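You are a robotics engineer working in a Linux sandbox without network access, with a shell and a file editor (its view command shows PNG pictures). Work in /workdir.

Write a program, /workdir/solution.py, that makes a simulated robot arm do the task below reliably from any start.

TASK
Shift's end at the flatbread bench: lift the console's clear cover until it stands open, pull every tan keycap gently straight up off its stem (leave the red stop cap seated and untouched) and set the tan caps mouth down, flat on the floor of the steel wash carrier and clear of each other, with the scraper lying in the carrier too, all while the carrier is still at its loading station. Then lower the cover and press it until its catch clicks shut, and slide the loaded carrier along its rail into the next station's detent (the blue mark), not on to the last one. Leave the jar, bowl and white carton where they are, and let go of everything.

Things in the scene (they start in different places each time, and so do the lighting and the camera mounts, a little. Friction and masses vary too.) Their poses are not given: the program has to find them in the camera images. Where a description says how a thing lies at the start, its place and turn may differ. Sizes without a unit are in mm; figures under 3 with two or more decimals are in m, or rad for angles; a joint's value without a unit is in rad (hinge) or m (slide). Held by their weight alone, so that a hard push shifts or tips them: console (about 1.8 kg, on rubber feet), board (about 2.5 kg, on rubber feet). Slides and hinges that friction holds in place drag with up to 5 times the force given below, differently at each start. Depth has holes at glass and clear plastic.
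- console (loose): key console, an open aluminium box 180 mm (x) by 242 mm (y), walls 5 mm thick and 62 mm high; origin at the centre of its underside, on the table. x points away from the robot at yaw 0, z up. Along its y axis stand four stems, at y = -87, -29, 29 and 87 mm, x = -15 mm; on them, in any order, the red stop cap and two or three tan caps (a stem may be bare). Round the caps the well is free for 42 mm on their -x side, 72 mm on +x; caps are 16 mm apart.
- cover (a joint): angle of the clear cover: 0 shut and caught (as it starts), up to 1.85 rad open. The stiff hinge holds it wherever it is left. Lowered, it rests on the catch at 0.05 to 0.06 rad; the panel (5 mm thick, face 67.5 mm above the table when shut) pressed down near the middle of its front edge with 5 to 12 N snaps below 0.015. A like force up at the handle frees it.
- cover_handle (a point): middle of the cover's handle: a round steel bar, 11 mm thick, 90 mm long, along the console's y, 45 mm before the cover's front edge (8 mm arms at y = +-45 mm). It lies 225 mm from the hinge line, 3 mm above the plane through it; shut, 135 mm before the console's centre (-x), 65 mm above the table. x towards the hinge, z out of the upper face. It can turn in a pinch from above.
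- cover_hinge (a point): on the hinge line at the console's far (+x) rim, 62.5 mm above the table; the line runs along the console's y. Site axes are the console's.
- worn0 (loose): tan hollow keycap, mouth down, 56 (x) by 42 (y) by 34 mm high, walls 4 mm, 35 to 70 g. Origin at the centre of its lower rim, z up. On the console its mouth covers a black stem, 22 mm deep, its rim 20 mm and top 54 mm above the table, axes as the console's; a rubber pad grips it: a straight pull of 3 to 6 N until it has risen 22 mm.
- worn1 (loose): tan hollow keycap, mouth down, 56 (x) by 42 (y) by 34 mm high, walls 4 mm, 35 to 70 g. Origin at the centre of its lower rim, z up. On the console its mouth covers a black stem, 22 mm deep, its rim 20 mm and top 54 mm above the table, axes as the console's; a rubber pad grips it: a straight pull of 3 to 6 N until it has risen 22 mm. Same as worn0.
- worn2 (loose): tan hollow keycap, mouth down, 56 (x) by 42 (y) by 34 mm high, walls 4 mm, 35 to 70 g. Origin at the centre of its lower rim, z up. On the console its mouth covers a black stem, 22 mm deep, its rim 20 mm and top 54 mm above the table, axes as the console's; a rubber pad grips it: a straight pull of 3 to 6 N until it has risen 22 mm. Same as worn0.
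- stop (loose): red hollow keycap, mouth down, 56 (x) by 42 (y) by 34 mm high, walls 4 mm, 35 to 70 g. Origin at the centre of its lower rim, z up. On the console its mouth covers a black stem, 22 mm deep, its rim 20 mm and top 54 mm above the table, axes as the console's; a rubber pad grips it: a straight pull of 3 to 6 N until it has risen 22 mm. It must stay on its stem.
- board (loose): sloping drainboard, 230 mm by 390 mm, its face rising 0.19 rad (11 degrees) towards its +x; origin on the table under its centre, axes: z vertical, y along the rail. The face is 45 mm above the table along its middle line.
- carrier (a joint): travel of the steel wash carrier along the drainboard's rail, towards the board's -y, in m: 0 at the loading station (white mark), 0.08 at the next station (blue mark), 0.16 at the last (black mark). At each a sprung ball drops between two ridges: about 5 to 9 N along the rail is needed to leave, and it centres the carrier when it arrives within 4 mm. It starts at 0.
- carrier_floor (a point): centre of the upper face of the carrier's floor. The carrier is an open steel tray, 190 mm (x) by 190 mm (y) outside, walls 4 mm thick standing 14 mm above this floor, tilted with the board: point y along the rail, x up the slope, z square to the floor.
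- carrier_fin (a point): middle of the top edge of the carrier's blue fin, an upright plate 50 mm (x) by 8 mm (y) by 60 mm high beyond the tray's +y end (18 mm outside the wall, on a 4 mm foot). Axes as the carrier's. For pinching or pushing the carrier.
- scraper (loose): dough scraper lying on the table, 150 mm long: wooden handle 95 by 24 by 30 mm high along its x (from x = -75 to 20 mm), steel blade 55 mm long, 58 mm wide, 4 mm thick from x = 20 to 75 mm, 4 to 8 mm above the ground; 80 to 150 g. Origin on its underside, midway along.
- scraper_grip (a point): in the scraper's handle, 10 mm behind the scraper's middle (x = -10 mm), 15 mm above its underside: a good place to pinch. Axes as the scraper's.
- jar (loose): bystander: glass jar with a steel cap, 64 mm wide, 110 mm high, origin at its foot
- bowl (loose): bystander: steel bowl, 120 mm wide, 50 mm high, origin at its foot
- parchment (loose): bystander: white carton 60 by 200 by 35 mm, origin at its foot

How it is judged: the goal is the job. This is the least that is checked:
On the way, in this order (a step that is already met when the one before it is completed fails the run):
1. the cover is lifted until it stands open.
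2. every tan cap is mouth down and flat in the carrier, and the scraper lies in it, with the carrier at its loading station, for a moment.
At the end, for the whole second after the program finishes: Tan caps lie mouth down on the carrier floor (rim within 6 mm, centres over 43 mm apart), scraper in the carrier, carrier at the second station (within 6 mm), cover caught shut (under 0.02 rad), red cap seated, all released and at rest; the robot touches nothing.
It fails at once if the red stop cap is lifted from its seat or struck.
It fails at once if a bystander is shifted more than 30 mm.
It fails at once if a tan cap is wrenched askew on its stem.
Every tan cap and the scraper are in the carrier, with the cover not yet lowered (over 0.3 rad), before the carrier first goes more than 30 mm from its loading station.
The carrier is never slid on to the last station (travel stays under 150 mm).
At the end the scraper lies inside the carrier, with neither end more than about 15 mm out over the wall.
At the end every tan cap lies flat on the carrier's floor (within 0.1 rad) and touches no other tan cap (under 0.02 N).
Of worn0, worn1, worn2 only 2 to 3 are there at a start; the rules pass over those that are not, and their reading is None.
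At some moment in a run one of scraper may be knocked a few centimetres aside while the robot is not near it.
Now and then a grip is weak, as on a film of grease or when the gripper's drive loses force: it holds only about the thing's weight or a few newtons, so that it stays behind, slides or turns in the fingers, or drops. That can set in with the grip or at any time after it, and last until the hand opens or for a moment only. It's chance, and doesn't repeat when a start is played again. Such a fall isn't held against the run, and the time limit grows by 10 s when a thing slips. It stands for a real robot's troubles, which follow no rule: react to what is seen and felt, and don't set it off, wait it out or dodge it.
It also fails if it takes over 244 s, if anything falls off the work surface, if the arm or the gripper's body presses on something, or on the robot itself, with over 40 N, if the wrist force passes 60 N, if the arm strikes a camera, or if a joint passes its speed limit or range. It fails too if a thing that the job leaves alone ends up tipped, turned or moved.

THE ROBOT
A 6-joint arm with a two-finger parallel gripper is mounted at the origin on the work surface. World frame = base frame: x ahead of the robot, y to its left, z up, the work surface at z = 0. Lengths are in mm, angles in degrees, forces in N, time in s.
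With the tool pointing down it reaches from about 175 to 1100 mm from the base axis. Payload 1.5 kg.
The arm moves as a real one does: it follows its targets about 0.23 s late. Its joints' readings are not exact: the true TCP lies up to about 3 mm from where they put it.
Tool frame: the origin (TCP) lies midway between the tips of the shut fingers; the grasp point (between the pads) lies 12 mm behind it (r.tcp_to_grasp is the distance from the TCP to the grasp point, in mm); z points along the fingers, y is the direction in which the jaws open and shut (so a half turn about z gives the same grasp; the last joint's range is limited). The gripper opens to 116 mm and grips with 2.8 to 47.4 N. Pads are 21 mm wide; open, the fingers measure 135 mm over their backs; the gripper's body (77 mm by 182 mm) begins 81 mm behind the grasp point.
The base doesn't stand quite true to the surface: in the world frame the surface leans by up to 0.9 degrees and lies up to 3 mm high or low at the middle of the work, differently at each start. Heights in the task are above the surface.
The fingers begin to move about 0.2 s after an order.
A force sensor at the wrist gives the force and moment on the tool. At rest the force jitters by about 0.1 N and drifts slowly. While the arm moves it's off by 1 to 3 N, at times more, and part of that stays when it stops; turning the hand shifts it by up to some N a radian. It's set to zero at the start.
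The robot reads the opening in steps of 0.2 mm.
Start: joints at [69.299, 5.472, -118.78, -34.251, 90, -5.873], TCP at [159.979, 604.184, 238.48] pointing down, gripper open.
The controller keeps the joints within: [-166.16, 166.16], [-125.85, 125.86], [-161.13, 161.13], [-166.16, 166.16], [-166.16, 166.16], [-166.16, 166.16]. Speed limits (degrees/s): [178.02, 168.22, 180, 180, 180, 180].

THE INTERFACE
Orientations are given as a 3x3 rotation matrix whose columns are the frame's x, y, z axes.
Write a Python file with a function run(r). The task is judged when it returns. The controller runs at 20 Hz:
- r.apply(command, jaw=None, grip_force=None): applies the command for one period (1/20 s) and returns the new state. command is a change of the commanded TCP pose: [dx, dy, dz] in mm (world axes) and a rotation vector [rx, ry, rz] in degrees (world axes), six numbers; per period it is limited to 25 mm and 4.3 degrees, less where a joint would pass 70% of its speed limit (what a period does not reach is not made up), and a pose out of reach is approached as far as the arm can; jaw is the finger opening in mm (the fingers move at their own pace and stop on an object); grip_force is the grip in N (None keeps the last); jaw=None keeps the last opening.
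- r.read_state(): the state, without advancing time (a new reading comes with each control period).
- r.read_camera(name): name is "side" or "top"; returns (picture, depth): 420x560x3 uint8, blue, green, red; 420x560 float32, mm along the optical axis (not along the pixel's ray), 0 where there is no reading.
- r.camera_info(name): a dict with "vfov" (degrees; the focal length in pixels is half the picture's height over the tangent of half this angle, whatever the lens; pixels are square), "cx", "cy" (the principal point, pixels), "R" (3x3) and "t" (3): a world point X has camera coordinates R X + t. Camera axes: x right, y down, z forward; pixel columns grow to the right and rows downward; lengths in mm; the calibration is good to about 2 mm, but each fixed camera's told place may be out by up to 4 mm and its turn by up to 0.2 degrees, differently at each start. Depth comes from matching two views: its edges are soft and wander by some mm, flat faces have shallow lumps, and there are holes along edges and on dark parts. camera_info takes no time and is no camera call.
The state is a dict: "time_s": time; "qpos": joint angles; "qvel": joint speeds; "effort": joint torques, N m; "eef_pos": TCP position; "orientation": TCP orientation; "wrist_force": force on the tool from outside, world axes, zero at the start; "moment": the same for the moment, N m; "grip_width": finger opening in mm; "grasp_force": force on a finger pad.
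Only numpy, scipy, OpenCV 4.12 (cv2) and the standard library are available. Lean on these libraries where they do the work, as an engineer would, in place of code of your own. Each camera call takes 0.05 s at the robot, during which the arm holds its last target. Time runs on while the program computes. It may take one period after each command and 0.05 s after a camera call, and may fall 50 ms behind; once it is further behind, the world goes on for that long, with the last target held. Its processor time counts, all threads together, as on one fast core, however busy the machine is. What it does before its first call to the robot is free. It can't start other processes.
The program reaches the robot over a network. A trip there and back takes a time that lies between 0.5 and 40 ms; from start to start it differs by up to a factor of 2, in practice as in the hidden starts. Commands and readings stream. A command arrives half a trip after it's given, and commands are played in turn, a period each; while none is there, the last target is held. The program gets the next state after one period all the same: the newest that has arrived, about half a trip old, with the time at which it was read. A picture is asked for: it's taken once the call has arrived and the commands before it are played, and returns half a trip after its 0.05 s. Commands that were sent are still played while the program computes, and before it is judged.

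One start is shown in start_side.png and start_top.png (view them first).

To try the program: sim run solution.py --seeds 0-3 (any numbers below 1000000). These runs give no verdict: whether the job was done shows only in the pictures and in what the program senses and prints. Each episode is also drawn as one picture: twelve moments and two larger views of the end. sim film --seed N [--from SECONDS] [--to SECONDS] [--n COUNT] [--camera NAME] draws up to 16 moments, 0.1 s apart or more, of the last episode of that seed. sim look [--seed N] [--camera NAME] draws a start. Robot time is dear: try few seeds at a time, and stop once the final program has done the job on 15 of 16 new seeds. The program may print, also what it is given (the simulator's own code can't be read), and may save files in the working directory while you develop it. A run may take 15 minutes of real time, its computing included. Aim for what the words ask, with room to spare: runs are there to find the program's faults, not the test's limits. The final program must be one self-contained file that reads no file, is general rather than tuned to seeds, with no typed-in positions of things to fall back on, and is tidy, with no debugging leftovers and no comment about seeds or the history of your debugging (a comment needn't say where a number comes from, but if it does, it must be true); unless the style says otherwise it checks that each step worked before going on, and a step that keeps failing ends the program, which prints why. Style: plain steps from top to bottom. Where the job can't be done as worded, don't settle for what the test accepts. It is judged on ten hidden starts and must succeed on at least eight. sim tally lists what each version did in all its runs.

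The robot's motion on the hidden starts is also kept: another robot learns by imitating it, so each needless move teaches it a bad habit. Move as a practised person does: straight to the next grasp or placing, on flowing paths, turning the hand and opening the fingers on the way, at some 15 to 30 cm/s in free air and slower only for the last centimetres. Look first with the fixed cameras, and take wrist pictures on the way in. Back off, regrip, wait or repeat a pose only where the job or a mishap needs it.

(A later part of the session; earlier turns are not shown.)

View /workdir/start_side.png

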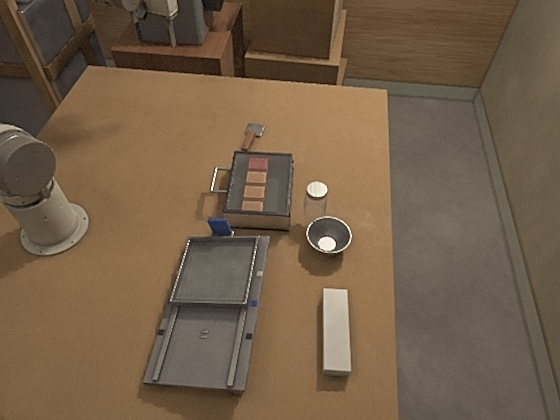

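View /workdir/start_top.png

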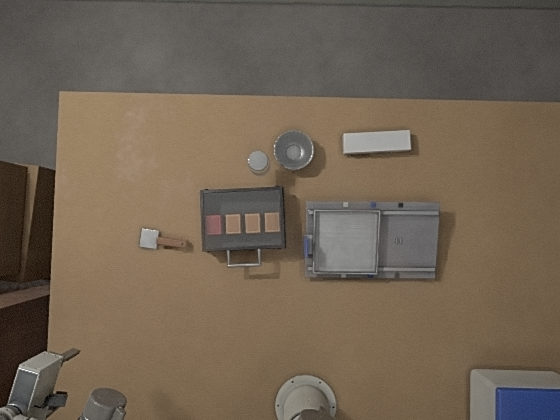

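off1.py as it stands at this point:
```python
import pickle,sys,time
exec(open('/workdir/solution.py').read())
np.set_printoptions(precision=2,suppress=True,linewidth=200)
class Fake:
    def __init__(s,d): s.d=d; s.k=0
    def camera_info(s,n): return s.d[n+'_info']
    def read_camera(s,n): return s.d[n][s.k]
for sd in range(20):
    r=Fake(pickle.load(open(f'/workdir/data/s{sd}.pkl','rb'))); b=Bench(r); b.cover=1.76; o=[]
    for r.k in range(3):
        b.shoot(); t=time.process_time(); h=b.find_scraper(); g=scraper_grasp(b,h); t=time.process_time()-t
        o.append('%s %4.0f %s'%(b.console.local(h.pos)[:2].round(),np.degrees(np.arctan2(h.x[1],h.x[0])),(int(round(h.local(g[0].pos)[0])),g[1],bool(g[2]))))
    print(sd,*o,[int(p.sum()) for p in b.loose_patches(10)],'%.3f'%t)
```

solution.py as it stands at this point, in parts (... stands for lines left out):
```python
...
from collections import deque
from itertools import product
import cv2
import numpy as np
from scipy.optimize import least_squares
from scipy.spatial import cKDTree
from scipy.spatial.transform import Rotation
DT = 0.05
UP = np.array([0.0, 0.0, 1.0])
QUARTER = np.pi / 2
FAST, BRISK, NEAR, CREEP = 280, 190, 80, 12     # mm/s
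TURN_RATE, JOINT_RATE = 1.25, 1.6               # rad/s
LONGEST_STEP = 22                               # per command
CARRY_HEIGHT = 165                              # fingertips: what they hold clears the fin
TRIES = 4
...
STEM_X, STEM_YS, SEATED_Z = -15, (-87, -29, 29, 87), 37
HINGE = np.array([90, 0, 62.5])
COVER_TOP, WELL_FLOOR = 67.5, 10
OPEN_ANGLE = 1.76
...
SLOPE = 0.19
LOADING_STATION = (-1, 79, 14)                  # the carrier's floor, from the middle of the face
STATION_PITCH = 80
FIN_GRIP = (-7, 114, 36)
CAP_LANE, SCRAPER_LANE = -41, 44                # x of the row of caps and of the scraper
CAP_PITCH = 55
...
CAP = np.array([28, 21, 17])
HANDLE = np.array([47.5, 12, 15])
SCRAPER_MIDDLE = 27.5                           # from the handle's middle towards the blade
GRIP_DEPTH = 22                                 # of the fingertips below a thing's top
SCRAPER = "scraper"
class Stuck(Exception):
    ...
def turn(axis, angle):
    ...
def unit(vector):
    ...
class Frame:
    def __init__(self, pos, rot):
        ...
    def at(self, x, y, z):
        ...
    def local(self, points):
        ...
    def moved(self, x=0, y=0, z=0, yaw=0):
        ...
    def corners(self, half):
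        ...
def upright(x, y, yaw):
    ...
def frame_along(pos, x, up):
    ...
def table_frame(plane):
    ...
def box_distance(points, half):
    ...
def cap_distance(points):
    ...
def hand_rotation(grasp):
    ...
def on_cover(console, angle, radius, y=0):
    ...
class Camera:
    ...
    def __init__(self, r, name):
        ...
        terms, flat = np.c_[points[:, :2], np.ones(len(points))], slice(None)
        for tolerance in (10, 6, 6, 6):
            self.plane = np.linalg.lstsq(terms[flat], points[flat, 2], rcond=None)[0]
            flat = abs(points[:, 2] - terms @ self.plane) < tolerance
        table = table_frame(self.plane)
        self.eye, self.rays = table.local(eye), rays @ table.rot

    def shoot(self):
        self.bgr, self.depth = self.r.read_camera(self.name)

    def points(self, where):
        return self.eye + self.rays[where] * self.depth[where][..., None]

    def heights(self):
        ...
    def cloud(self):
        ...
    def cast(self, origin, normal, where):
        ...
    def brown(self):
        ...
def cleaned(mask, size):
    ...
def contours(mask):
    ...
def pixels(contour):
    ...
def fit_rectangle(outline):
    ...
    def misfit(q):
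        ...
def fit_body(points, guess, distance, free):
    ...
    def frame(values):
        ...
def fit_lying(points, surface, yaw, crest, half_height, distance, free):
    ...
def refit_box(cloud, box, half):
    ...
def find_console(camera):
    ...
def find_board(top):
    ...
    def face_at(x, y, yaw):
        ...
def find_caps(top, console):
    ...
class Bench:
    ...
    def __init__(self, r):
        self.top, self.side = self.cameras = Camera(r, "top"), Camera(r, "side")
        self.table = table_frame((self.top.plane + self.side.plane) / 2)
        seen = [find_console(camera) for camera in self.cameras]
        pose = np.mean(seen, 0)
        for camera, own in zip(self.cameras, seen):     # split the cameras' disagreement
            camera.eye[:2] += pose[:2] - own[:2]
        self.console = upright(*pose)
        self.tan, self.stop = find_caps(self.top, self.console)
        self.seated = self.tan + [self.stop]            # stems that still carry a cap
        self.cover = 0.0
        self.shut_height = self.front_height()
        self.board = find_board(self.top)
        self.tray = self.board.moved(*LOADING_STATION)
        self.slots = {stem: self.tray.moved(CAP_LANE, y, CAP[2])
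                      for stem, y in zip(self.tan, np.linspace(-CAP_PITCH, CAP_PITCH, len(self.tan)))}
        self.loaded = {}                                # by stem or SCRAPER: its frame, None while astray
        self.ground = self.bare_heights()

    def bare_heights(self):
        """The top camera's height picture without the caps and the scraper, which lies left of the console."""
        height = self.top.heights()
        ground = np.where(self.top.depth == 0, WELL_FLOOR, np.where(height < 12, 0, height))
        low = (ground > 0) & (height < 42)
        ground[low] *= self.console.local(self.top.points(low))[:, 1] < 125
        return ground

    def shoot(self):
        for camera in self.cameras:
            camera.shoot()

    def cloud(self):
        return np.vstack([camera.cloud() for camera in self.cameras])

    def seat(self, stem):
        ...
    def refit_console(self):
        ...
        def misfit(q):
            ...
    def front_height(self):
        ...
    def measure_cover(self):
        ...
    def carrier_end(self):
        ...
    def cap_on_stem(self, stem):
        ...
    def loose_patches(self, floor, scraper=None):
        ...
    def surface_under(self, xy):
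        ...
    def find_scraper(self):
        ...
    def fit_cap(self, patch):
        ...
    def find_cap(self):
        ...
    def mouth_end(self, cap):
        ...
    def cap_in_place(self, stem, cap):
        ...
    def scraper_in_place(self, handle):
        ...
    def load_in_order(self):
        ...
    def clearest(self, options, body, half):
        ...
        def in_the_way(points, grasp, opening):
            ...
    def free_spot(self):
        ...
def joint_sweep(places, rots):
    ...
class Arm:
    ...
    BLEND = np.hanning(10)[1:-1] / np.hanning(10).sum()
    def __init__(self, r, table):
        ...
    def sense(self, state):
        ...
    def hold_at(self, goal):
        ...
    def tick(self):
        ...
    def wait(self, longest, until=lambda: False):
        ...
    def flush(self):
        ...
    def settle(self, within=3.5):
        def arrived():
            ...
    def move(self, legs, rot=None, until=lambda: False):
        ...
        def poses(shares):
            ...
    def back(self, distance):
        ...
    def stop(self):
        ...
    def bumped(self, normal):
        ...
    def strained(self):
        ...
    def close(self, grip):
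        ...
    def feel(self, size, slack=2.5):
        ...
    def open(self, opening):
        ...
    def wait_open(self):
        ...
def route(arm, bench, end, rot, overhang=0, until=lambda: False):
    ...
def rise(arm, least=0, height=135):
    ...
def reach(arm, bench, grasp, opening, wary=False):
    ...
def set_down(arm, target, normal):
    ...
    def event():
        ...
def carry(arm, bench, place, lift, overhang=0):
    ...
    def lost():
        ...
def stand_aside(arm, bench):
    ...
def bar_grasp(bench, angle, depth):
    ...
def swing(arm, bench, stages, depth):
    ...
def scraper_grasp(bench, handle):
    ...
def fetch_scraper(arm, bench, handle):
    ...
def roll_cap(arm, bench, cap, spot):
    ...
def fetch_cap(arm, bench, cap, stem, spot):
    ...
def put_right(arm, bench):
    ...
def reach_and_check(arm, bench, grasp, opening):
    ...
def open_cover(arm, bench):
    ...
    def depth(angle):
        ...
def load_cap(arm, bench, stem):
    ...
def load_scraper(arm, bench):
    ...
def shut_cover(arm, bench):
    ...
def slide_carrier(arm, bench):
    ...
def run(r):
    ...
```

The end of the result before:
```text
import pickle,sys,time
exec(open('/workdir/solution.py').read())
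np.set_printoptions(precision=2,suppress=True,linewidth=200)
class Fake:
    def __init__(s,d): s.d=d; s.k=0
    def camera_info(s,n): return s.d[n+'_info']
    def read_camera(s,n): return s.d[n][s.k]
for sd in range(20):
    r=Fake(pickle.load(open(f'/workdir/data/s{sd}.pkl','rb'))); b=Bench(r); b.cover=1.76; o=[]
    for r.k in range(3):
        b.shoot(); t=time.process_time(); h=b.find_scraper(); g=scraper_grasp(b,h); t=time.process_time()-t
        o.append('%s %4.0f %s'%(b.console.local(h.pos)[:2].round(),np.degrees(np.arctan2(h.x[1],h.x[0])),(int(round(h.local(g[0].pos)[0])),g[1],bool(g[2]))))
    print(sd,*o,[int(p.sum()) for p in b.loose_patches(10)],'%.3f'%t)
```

```bash
cd /workdir && python3 off1.py > a.txt; cp solution.py keep.py; python3 - <<'E'
s=open('solution.py').read()
a=s[s.index('        """The top camera\'s height picture without'):s.index('    def shoot(self):\n        for camera')]
s=s.replace(a,'''        """The top camera's height picture without the caps and the scraper."""
        height = self.top.heights()
        self.ground = np.zeros_like(height)
        ground = np.where(self.top.depth == 0, WELL_FLOOR, np.where(height < 12, 0, height))
        scraper = self.find_scraper()
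        if not scraper:
            raise Stuck("the top camera does not show the scraper")
        low = (ground > 0) & (height < 42)
        ground[low] *= box_distance(scraper.moved(SCRAPER_MIDDLE).local(self.top.points(low)), [75, 29, 15]) > 10
        return ground

''')
open('solution.py','w').write(s)
E
python3 off1.py > b.txt; cat a.txt; echo; cat b.txt
```

```text
0 [-55. 217.]  172 (18, 54, False) [-59. 215.]  175 (18, 54, False) [-56. 216.]  172 (17, 54, False) [328] 0.011
1 [ 53. 190.] -166 (18, 54, False) [ 51. 190.] -165 (17, 54, False) [ 52. 191.] -166 (18, 54, False) [303] 0.010
2 [-140.  262.] -101 (18, 54, False) [-139.  265.] -100 (17, 54, False) [-140.  265.] -101 (17, 54, False) [308] 0.010
3 [ -5. 292.] -102 (17, 54, False) [ -5. 292.] -101 (18, 54, False) [ -6. 292.] -103 (18, 54, False) [325] 0.011
4 [-95. 265.]  165 (18, 54, False) [-95. 265.]  166 (18, 54, False) [-95. 264.]  166 (17, 54, False) [306] 0.010
5 [-13. 180.]  150 (17, 54, False) [-12. 179.]  149 (18, 54, False) [-13. 180.]  151 (18, 54, False) [308] 0.011
6 [-103.  211.]  169 (17, 54, False) [-105.  211.]  168 (17, 54, False) [-103.  213.]  170 (18, 54, False) [319] 0.010
7 [-54. 239.] -152 (17, 54, False) [-54. 239.] -156 (17, 54, False) [-55. 238.] -156 (18, 54, False) [321] 0.011
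8 [-67. 211.]   70 (17, 54, False) [-66. 211.]   70 (17, 54, False) [-66. 211.]   71 (18, 54, False) [294] 0.011
9 [-42. 414.] -146 (17, 54, False) [-42. 412.] -142 (17, 54, False) [-42. 413.] -142 (18, 54, False) [297] 0.010
10 [-136.  191.]   57 (18, 54, False) [-135.  191.]   58 (17, 54, False) [-136.  192.]   58 (18, 54, False) [256] 0.011
11 [-203.  330.]  -92 (17, 54, False) [-203.  330.]  -93 (17, 54, False) [-203.  330.]  -93 (18, 54, False) [311] 0.010
12 [-28. 222.]  150 (18, 54, False) [-27. 221.]  149 (17, 54, False) [-27. 222.]  149 (17, 54, False) [322] 0.010
13 [-155.  192.]   65 (17, 54, False) [-156.  192.]   64 (18, 54, False) [-155.  192.]   65 (17, 54, False) [254] 0.011
14 [  7. 220.]  174 (17, 54, False) [  7. 218.]  171 (17, 54, False) [  6. 220.]  171 (17, 54, False) [312] 0.010
15 [-153.  404.] -151 (18, 54, False) [-153.  405.] -152 (17, 54, False) [-153.  404.] -151 (18, 54, False) [307] 0.010
16 [-113.  310.]   -1 (17, 54, False) [-111.  311.]   -2 (17, 54, False) [-111.  311.]   -1 (17, 54, False) [301] 0.010
17 [-167.  319.]  180 (17, 54, False) [-169.  319.] -177 (17, 54, False) [-170.  320.] -177 (18, 54, False) [311] 0.010
18 [-78. 337.]  -32 (17, 54, False) [-78. 337.]  -35 (18, 54, False) [-78. 337.]  -35 (17, 54, False) [280] 0.010
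19 [-71. 169.]  171 (17, 54, False) [-73. 168.]  168 (18, 54, False) [-72. 168.]  170 (18, 42, False) [301] 0.010

0 [-55. 217.]  172 (18, 54, False) [-59. 215.]  175 (18, 54, False) [-56. 216.]  172 (17, 54, False) [328] 0.010
1 [ 53. 190.] -166 (18, 54, False) [ 51. 190.] -165 (17, 54, False) [ 52. 191.] -166 (18, 54, False) [303] 0.010
2 [-140.  262.] -101 (18, 54, False) [-139.  263.] -100 (18, 54, False) [-140.  263.] -101 (18, 54, False) [308] 0.011
3 [ -5. 292.] -102 (17, 54, False) [ -5. 292.] -101 (18, 54, False) [ -6. 292.] -103 (18, 54, False) [325] 0.010
4 [-95. 265.]  165 (18, 54, False) [-95. 265.]  166 (18, 54, False) [-95. 264.]  166 (17, 54, False) [306] 0.010
5 [-13. 180.]  150 (17, 54, False) [-12. 179.]  149 (18, 54, False) [-13. 180.]  151 (18, 54, False) [308] 0.010
6 [-103.  211.]  169 (17, 54, False) [-105.  211.]  168 (17, 54, False) [-103.  213.]  170 (18, 54, False) [319] 0.010
7 [-54. 239.] -152 (17, 54, False) [-54. 239.] -156 (17, 54, False) [-55. 238.] -156 (18, 54, False) [321] 0.011
8 [-67. 211.]   70 (17, 54, False) [-66. 211.]   70 (17, 54, False) [-66. 211.]   71 (18, 54, False) [294] 0.010
9 [-42. 414.] -146 (17, 54, False) [-42. 412.] -142 (17, 54, False) [-42. 413.] -142 (18, 54, False) [297] 0.010
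10 [-136.  191.]   57 (18, 54, False) [-135.  191.]   58 (17, 54, False) [-136.  192.]   58 (18, 54, False) [256] 0.011
11 [-203.  330.]  -92 (17, 54, False) [-203.  330.]  -93 (17, 54, False) [-203.  330.]  -93 (18, 54, False) [311] 0.010
12 [-28. 222.]  150 (18, 54, False) [-27. 221.]  149 (17, 54, False) [-27. 222.]  149 (17, 54, False) [322] 0.011
13 [-155.  192.]   65 (17, 54, False) [-156.  192.]   64 (18, 54, False) [-155.  192.]   65 (17, 54, False) [254] 0.011
14 [  7. 220.]  174 (17, 54, False) [  7. 218.]  171 (17, 54, False) [  6. 220.]  171 (17, 54, False) [312] 0.011
15 [-153.  404.] -151 (18, 54, False) [-153.  405.] -152 (17, 54, False) [-153.  404.] -151 (18, 54, False) [307] 0.011
16 [-113.  310.]   -1 (17, 54, False) [-111.  311.]   -2 (17, 54, False) [-111.  311.]   -1 (17, 54, False) [301] 0.010
17 [-167.  319.]  180 (17, 54, False) [-169.  319.] -177 (17, 54, False) [-170.  320.] -177 (18, 54, False) [311] 0.011
18 [-78. 337.]  -32 (17, 54, False) [-78. 337.]  -35 (18, 54, False) [-78. 337.]  -35 (17, 54, False) [280] 0.011
19 [-71. 169.]  171 (17, 54, False) [-73. 168.]  168 (18, 54, False) [-72. 168.]  170 (18, 42, False) [301] 0.011
```

```bash
cd /workdir && python3 - <<'E'
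s=open('solution.py').read()
a=s[s.index('        """The top camera\'s height picture without'):s.index('    def shoot(self):\n        for camera')]
s=s.replace(a,'''        """The top camera's height picture without the arm, the caps and what is as low as the scraper."""
        height, points = self.top.heights(), self.top.points(...)
        fixtures = ((box_distance(self.console.local(points), [90, 121, 100]) < 4)
                    | (box_distance(self.board.local(points), [115, 195, 100]) < 10))
        standing = (height > np.where(fixtures, 12, 42)) & (height < 150)
        return np.where(self.top.depth == 0, WELL_FLOOR, height * standing)

''')
open('try.py','w').write(s)
E
sed 's/solution.py/try.py/' off1.py > off1b.py; python3 off1b.py
```

View /workdir/start_top.png

```text
0 [-55. 217.]  172 (18, 54, False) [-59. 215.]  175 (18, 54, False) [-56. 216.]  172 (17, 54, False) [328] 0.012
1 [ 53. 190.] -166 (18, 54, False) [ 51. 190.] -165 (17, 54, False) [ 52. 191.] -166 (18, 54, False) [303] 0.011
2 [-140.  262.] -101 (18, 54, False) [-139.  265.] -100 (17, 54, False) [-140.  265.] -101 (17, 54, False) [308] 0.012
3 [ -5. 292.] -102 (17, 54, False) [ -5. 292.] -101 (18, 54, False) [ -6. 292.] -103 (18, 54, False) [325] 0.012
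4 [-95. 265.]  165 (18, 54, False) [-95. 265.]  166 (18, 54, False) [-95. 264.]  166 (17, 54, False) [306] 0.013
5 [-13. 180.]  150 (17, 54, False) [-12. 179.]  149 (18, 54, False) [-13. 180.]  151 (18, 54, False) [308] 0.012
6 [-103.  211.]  169 (17, 54, False) [-105.  211.]  168 (17, 54, False) [-103.  213.]  170 (18, 54, False) [319] 0.012
7 [-54. 239.] -152 (17, 54, False) [-54. 239.] -156 (17, 54, False) [-55. 238.] -156 (18, 54, False) [321] 0.012
8 [-67. 211.]   70 (17, 54, False) [-66. 211.]   70 (17, 54, False) [-66. 211.]   71 (18, 54, False) [294, 175] 0.013
9 [-42. 414.] -146 (17, 54, False) [-42. 412.] -142 (17, 54, False) [-42. 413.] -142 (18, 54, False) [297] 0.012
10 [-136.  191.]   57 (18, 54, False) [-135.  191.]   58 (17, 54, False) [-136.  192.]   58 (18, 54, False) [256] 0.013
11 [-203.  330.]  -92 (17, 54, False) [-203.  330.]  -93 (17, 54, False) [-203.  330.]  -93 (18, 54, False) [311] 0.013
12 [-28. 222.]  150 (18, 54, False) [-27. 221.]  149 (17, 54, False) [-27. 222.]  149 (17, 54, False) [322] 0.013
13 [-155.  192.]   65 (17, 54, False) [-156.  192.]   64 (18, 54, False) [-155.  192.]   65 (17, 54, False) [254] 0.013
14 [  7. 220.]  174 (17, 54, False) [  7. 218.]  171 (17, 54, False) [  6. 220.]  171 (17, 54, False) [312] 0.012
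15 [-153.  404.] -151 (18, 54, False) [-153.  405.] -152 (17, 54, False) [-153.  404.] -151 (18, 54, False) [307] 0.012
16 [-113.  310.]   -1 (17, 54, False) [-111.  311.]   -2 (17, 54, False) [-111.  311.]   -1 (17, 54, False) [301] 0.012
17 [-167.  319.]  180 (17, 54, False) [-169.  319.] -177 (17, 54, False) [-170.  320.] -177 (18, 54, False) [311] 0.012
18 [-78. 337.]  -32 (17, 54, False) [-78. 337.]  -35 (18, 54, False) [-78. 337.]  -35 (17, 54, False) [280] 0.011
19 [-71. 169.]  171 (17, 54, False) [-73. 168.]  168 (18, 54, False) [-72. 168.]  170 (18, 42, False) [301] 0.012
```

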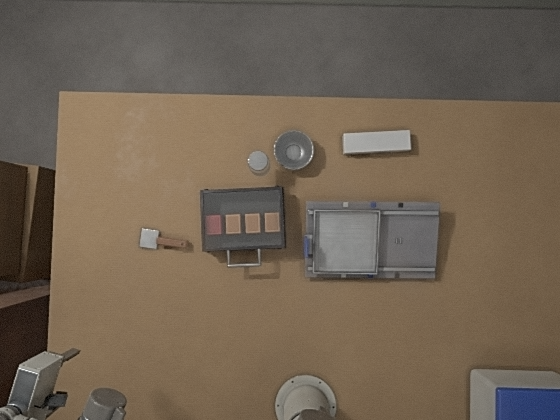

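```bash
cd /workdir && python3 - <<'E'
s=open('solution.py').read()
a=s[s.index('        self.ground = self.bare_heights()'):s.index('    def shoot(self):\n        for camera')]
s=s.replace(a,'''        self.map_ground()

    def map_ground(self):
        """Keep the top camera's height picture of the bench without the arm, the caps and the scraper."""
        height, points = self.top.heights(), self.top.points(...)
        seen = np.where(self.top.depth == 0, WELL_FLOOR, height * (height > 12) * (height < 150))
        fixtures = ((box_distance(self.console.local(points), [90, 121, 100]) < 4)
                    | (box_distance(self.board.local(points), [115, 195, 100]) < 10))
        self.ground = seen * (fixtures | (height > 42))
        if handle := self.find_scraper():
            elsewhere = box_distance(handle.moved(SCRAPER_MIDDLE).local(points), [75, 29, 15]) > 10
            self.ground[elsewhere] = seen[elsewhere]

''')
open('solution.py','w').write(s)
E
python3 off1.py | cut -c1-150; cat > tt.py <<'E'
import pickle,time
exec(open('solution.py').read())
class Fake:
    def __init__(s,d): s.d=d; s.k=0
    def camera_info(s,n): return s.d[n+'_info']
    def read_camera(s,n): return s.d[n][s.k]
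r=Fake(pickle.load(open('data/s1.pkl','rb'))); t=time.process_time(); b=Bench(r); print(time.process_time()-t);t=time.process_time(); b.map_ground(); print(time.process_time()-t)
E
python3 tt.py
```

```text
0 [-55. 217.]  172 (18, 54, False) [-59. 215.]  175 (18, 54, False) [-56. 216.]  172 (17, 54, False) [328] 0.011
1 [ 53. 190.] -166 (18, 54, False) [ 51. 190.] -165 (17, 54, False) [ 52. 191.] -166 (18, 54, False) [303] 0.012
2 [-140.  262.] -101 (18, 54, False) [-139.  263.] -100 (18, 54, False) [-140.  263.] -101 (18, 54, False) [308] 0.011
3 [ -5. 292.] -102 (17, 54, False) [ -5. 292.] -101 (18, 54, False) [ -6. 292.] -103 (18, 54, False) [325] 0.011
4 [-95. 265.]  165 (18, 54, False) [-95. 265.]  166 (18, 54, False) [-95. 264.]  166 (17, 54, False) [306] 0.012
5 [-13. 180.]  150 (17, 54, False) [-12. 179.]  149 (18, 54, False) [-13. 180.]  151 (18, 54, False) [308] 0.011
6 [-103.  211.]  169 (17, 54, False) [-105.  211.]  168 (17, 54, False) [-103.  213.]  170 (18, 54, False) [319] 0.012
7 [-54. 239.] -152 (17, 54, False) [-54. 239.] -156 (17, 54, False) [-55. 238.] -156 (18, 54, False) [321] 0.012
8 [-67. 211.]   70 (17, 54, False) [-66. 211.]   70 (17, 54, False) [-66. 211.]   71 (18, 54, False) [294] 0.011
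9 [-42. 414.] -146 (17, 54, False) [-42. 412.] -142 (17, 54, False) [-42. 413.] -142 (18, 54, False) [297] 0.011
10 [-136.  191.]   57 (18, 54, False) [-135.  191.]   58 (17, 54, False) [-136.  192.]   58 (18, 54, False) [256] 0.011
11 [-203.  330.]  -92 (17, 54, False) [-203.  330.]  -93 (17, 54, False) [-203.  330.]  -93 (18, 54, False) [311] 0.012
12 [-28. 222.]  150 (18, 54, False) [-27. 221.]  149 (17, 54, False) [-27. 222.]  149 (17, 54, False) [322] 0.012
13 [-155.  192.]   65 (17, 54, False) [-156.  192.]   64 (18, 54, False) [-155.  192.]   65 (17, 54, False) [254] 0.012
14 [  7. 220.]  174 (17, 54, False) [  7. 218.]  171 (17, 54, False) [  6. 220.]  171 (17, 54, False) [312] 0.011
15 [-153.  404.] -151 (18, 54, False) [-153.  405.] -152 (17, 54, False) [-153.  404.] -151 (18, 54, False) [307] 0.011
16 [-113.  310.]   -1 (17, 54, False) [-111.  311.]   -2 (17, 54, False) [-111.  311.]   -1 (17, 54, False) [301] 0.011
17 [-167.  319.]  180 (17, 54, False) [-169.  319.] -177 (17, 54, False) [-170.  320.] -177 (18, 54, False) [311] 0.012
18 [-78. 337.]  -32 (17, 54, False) [-78. 337.]  -35 (18, 54, False) [-78. 337.]  -35 (17, 54, False) [280] 0.012
19 [-71. 169.]  171 (17, 54, False) [-73. 168.]  168 (18, 54, False) [-72. 168.]  170 (18, 42, False) [301] 0.011
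0.105129841
0.06356006700000005
```

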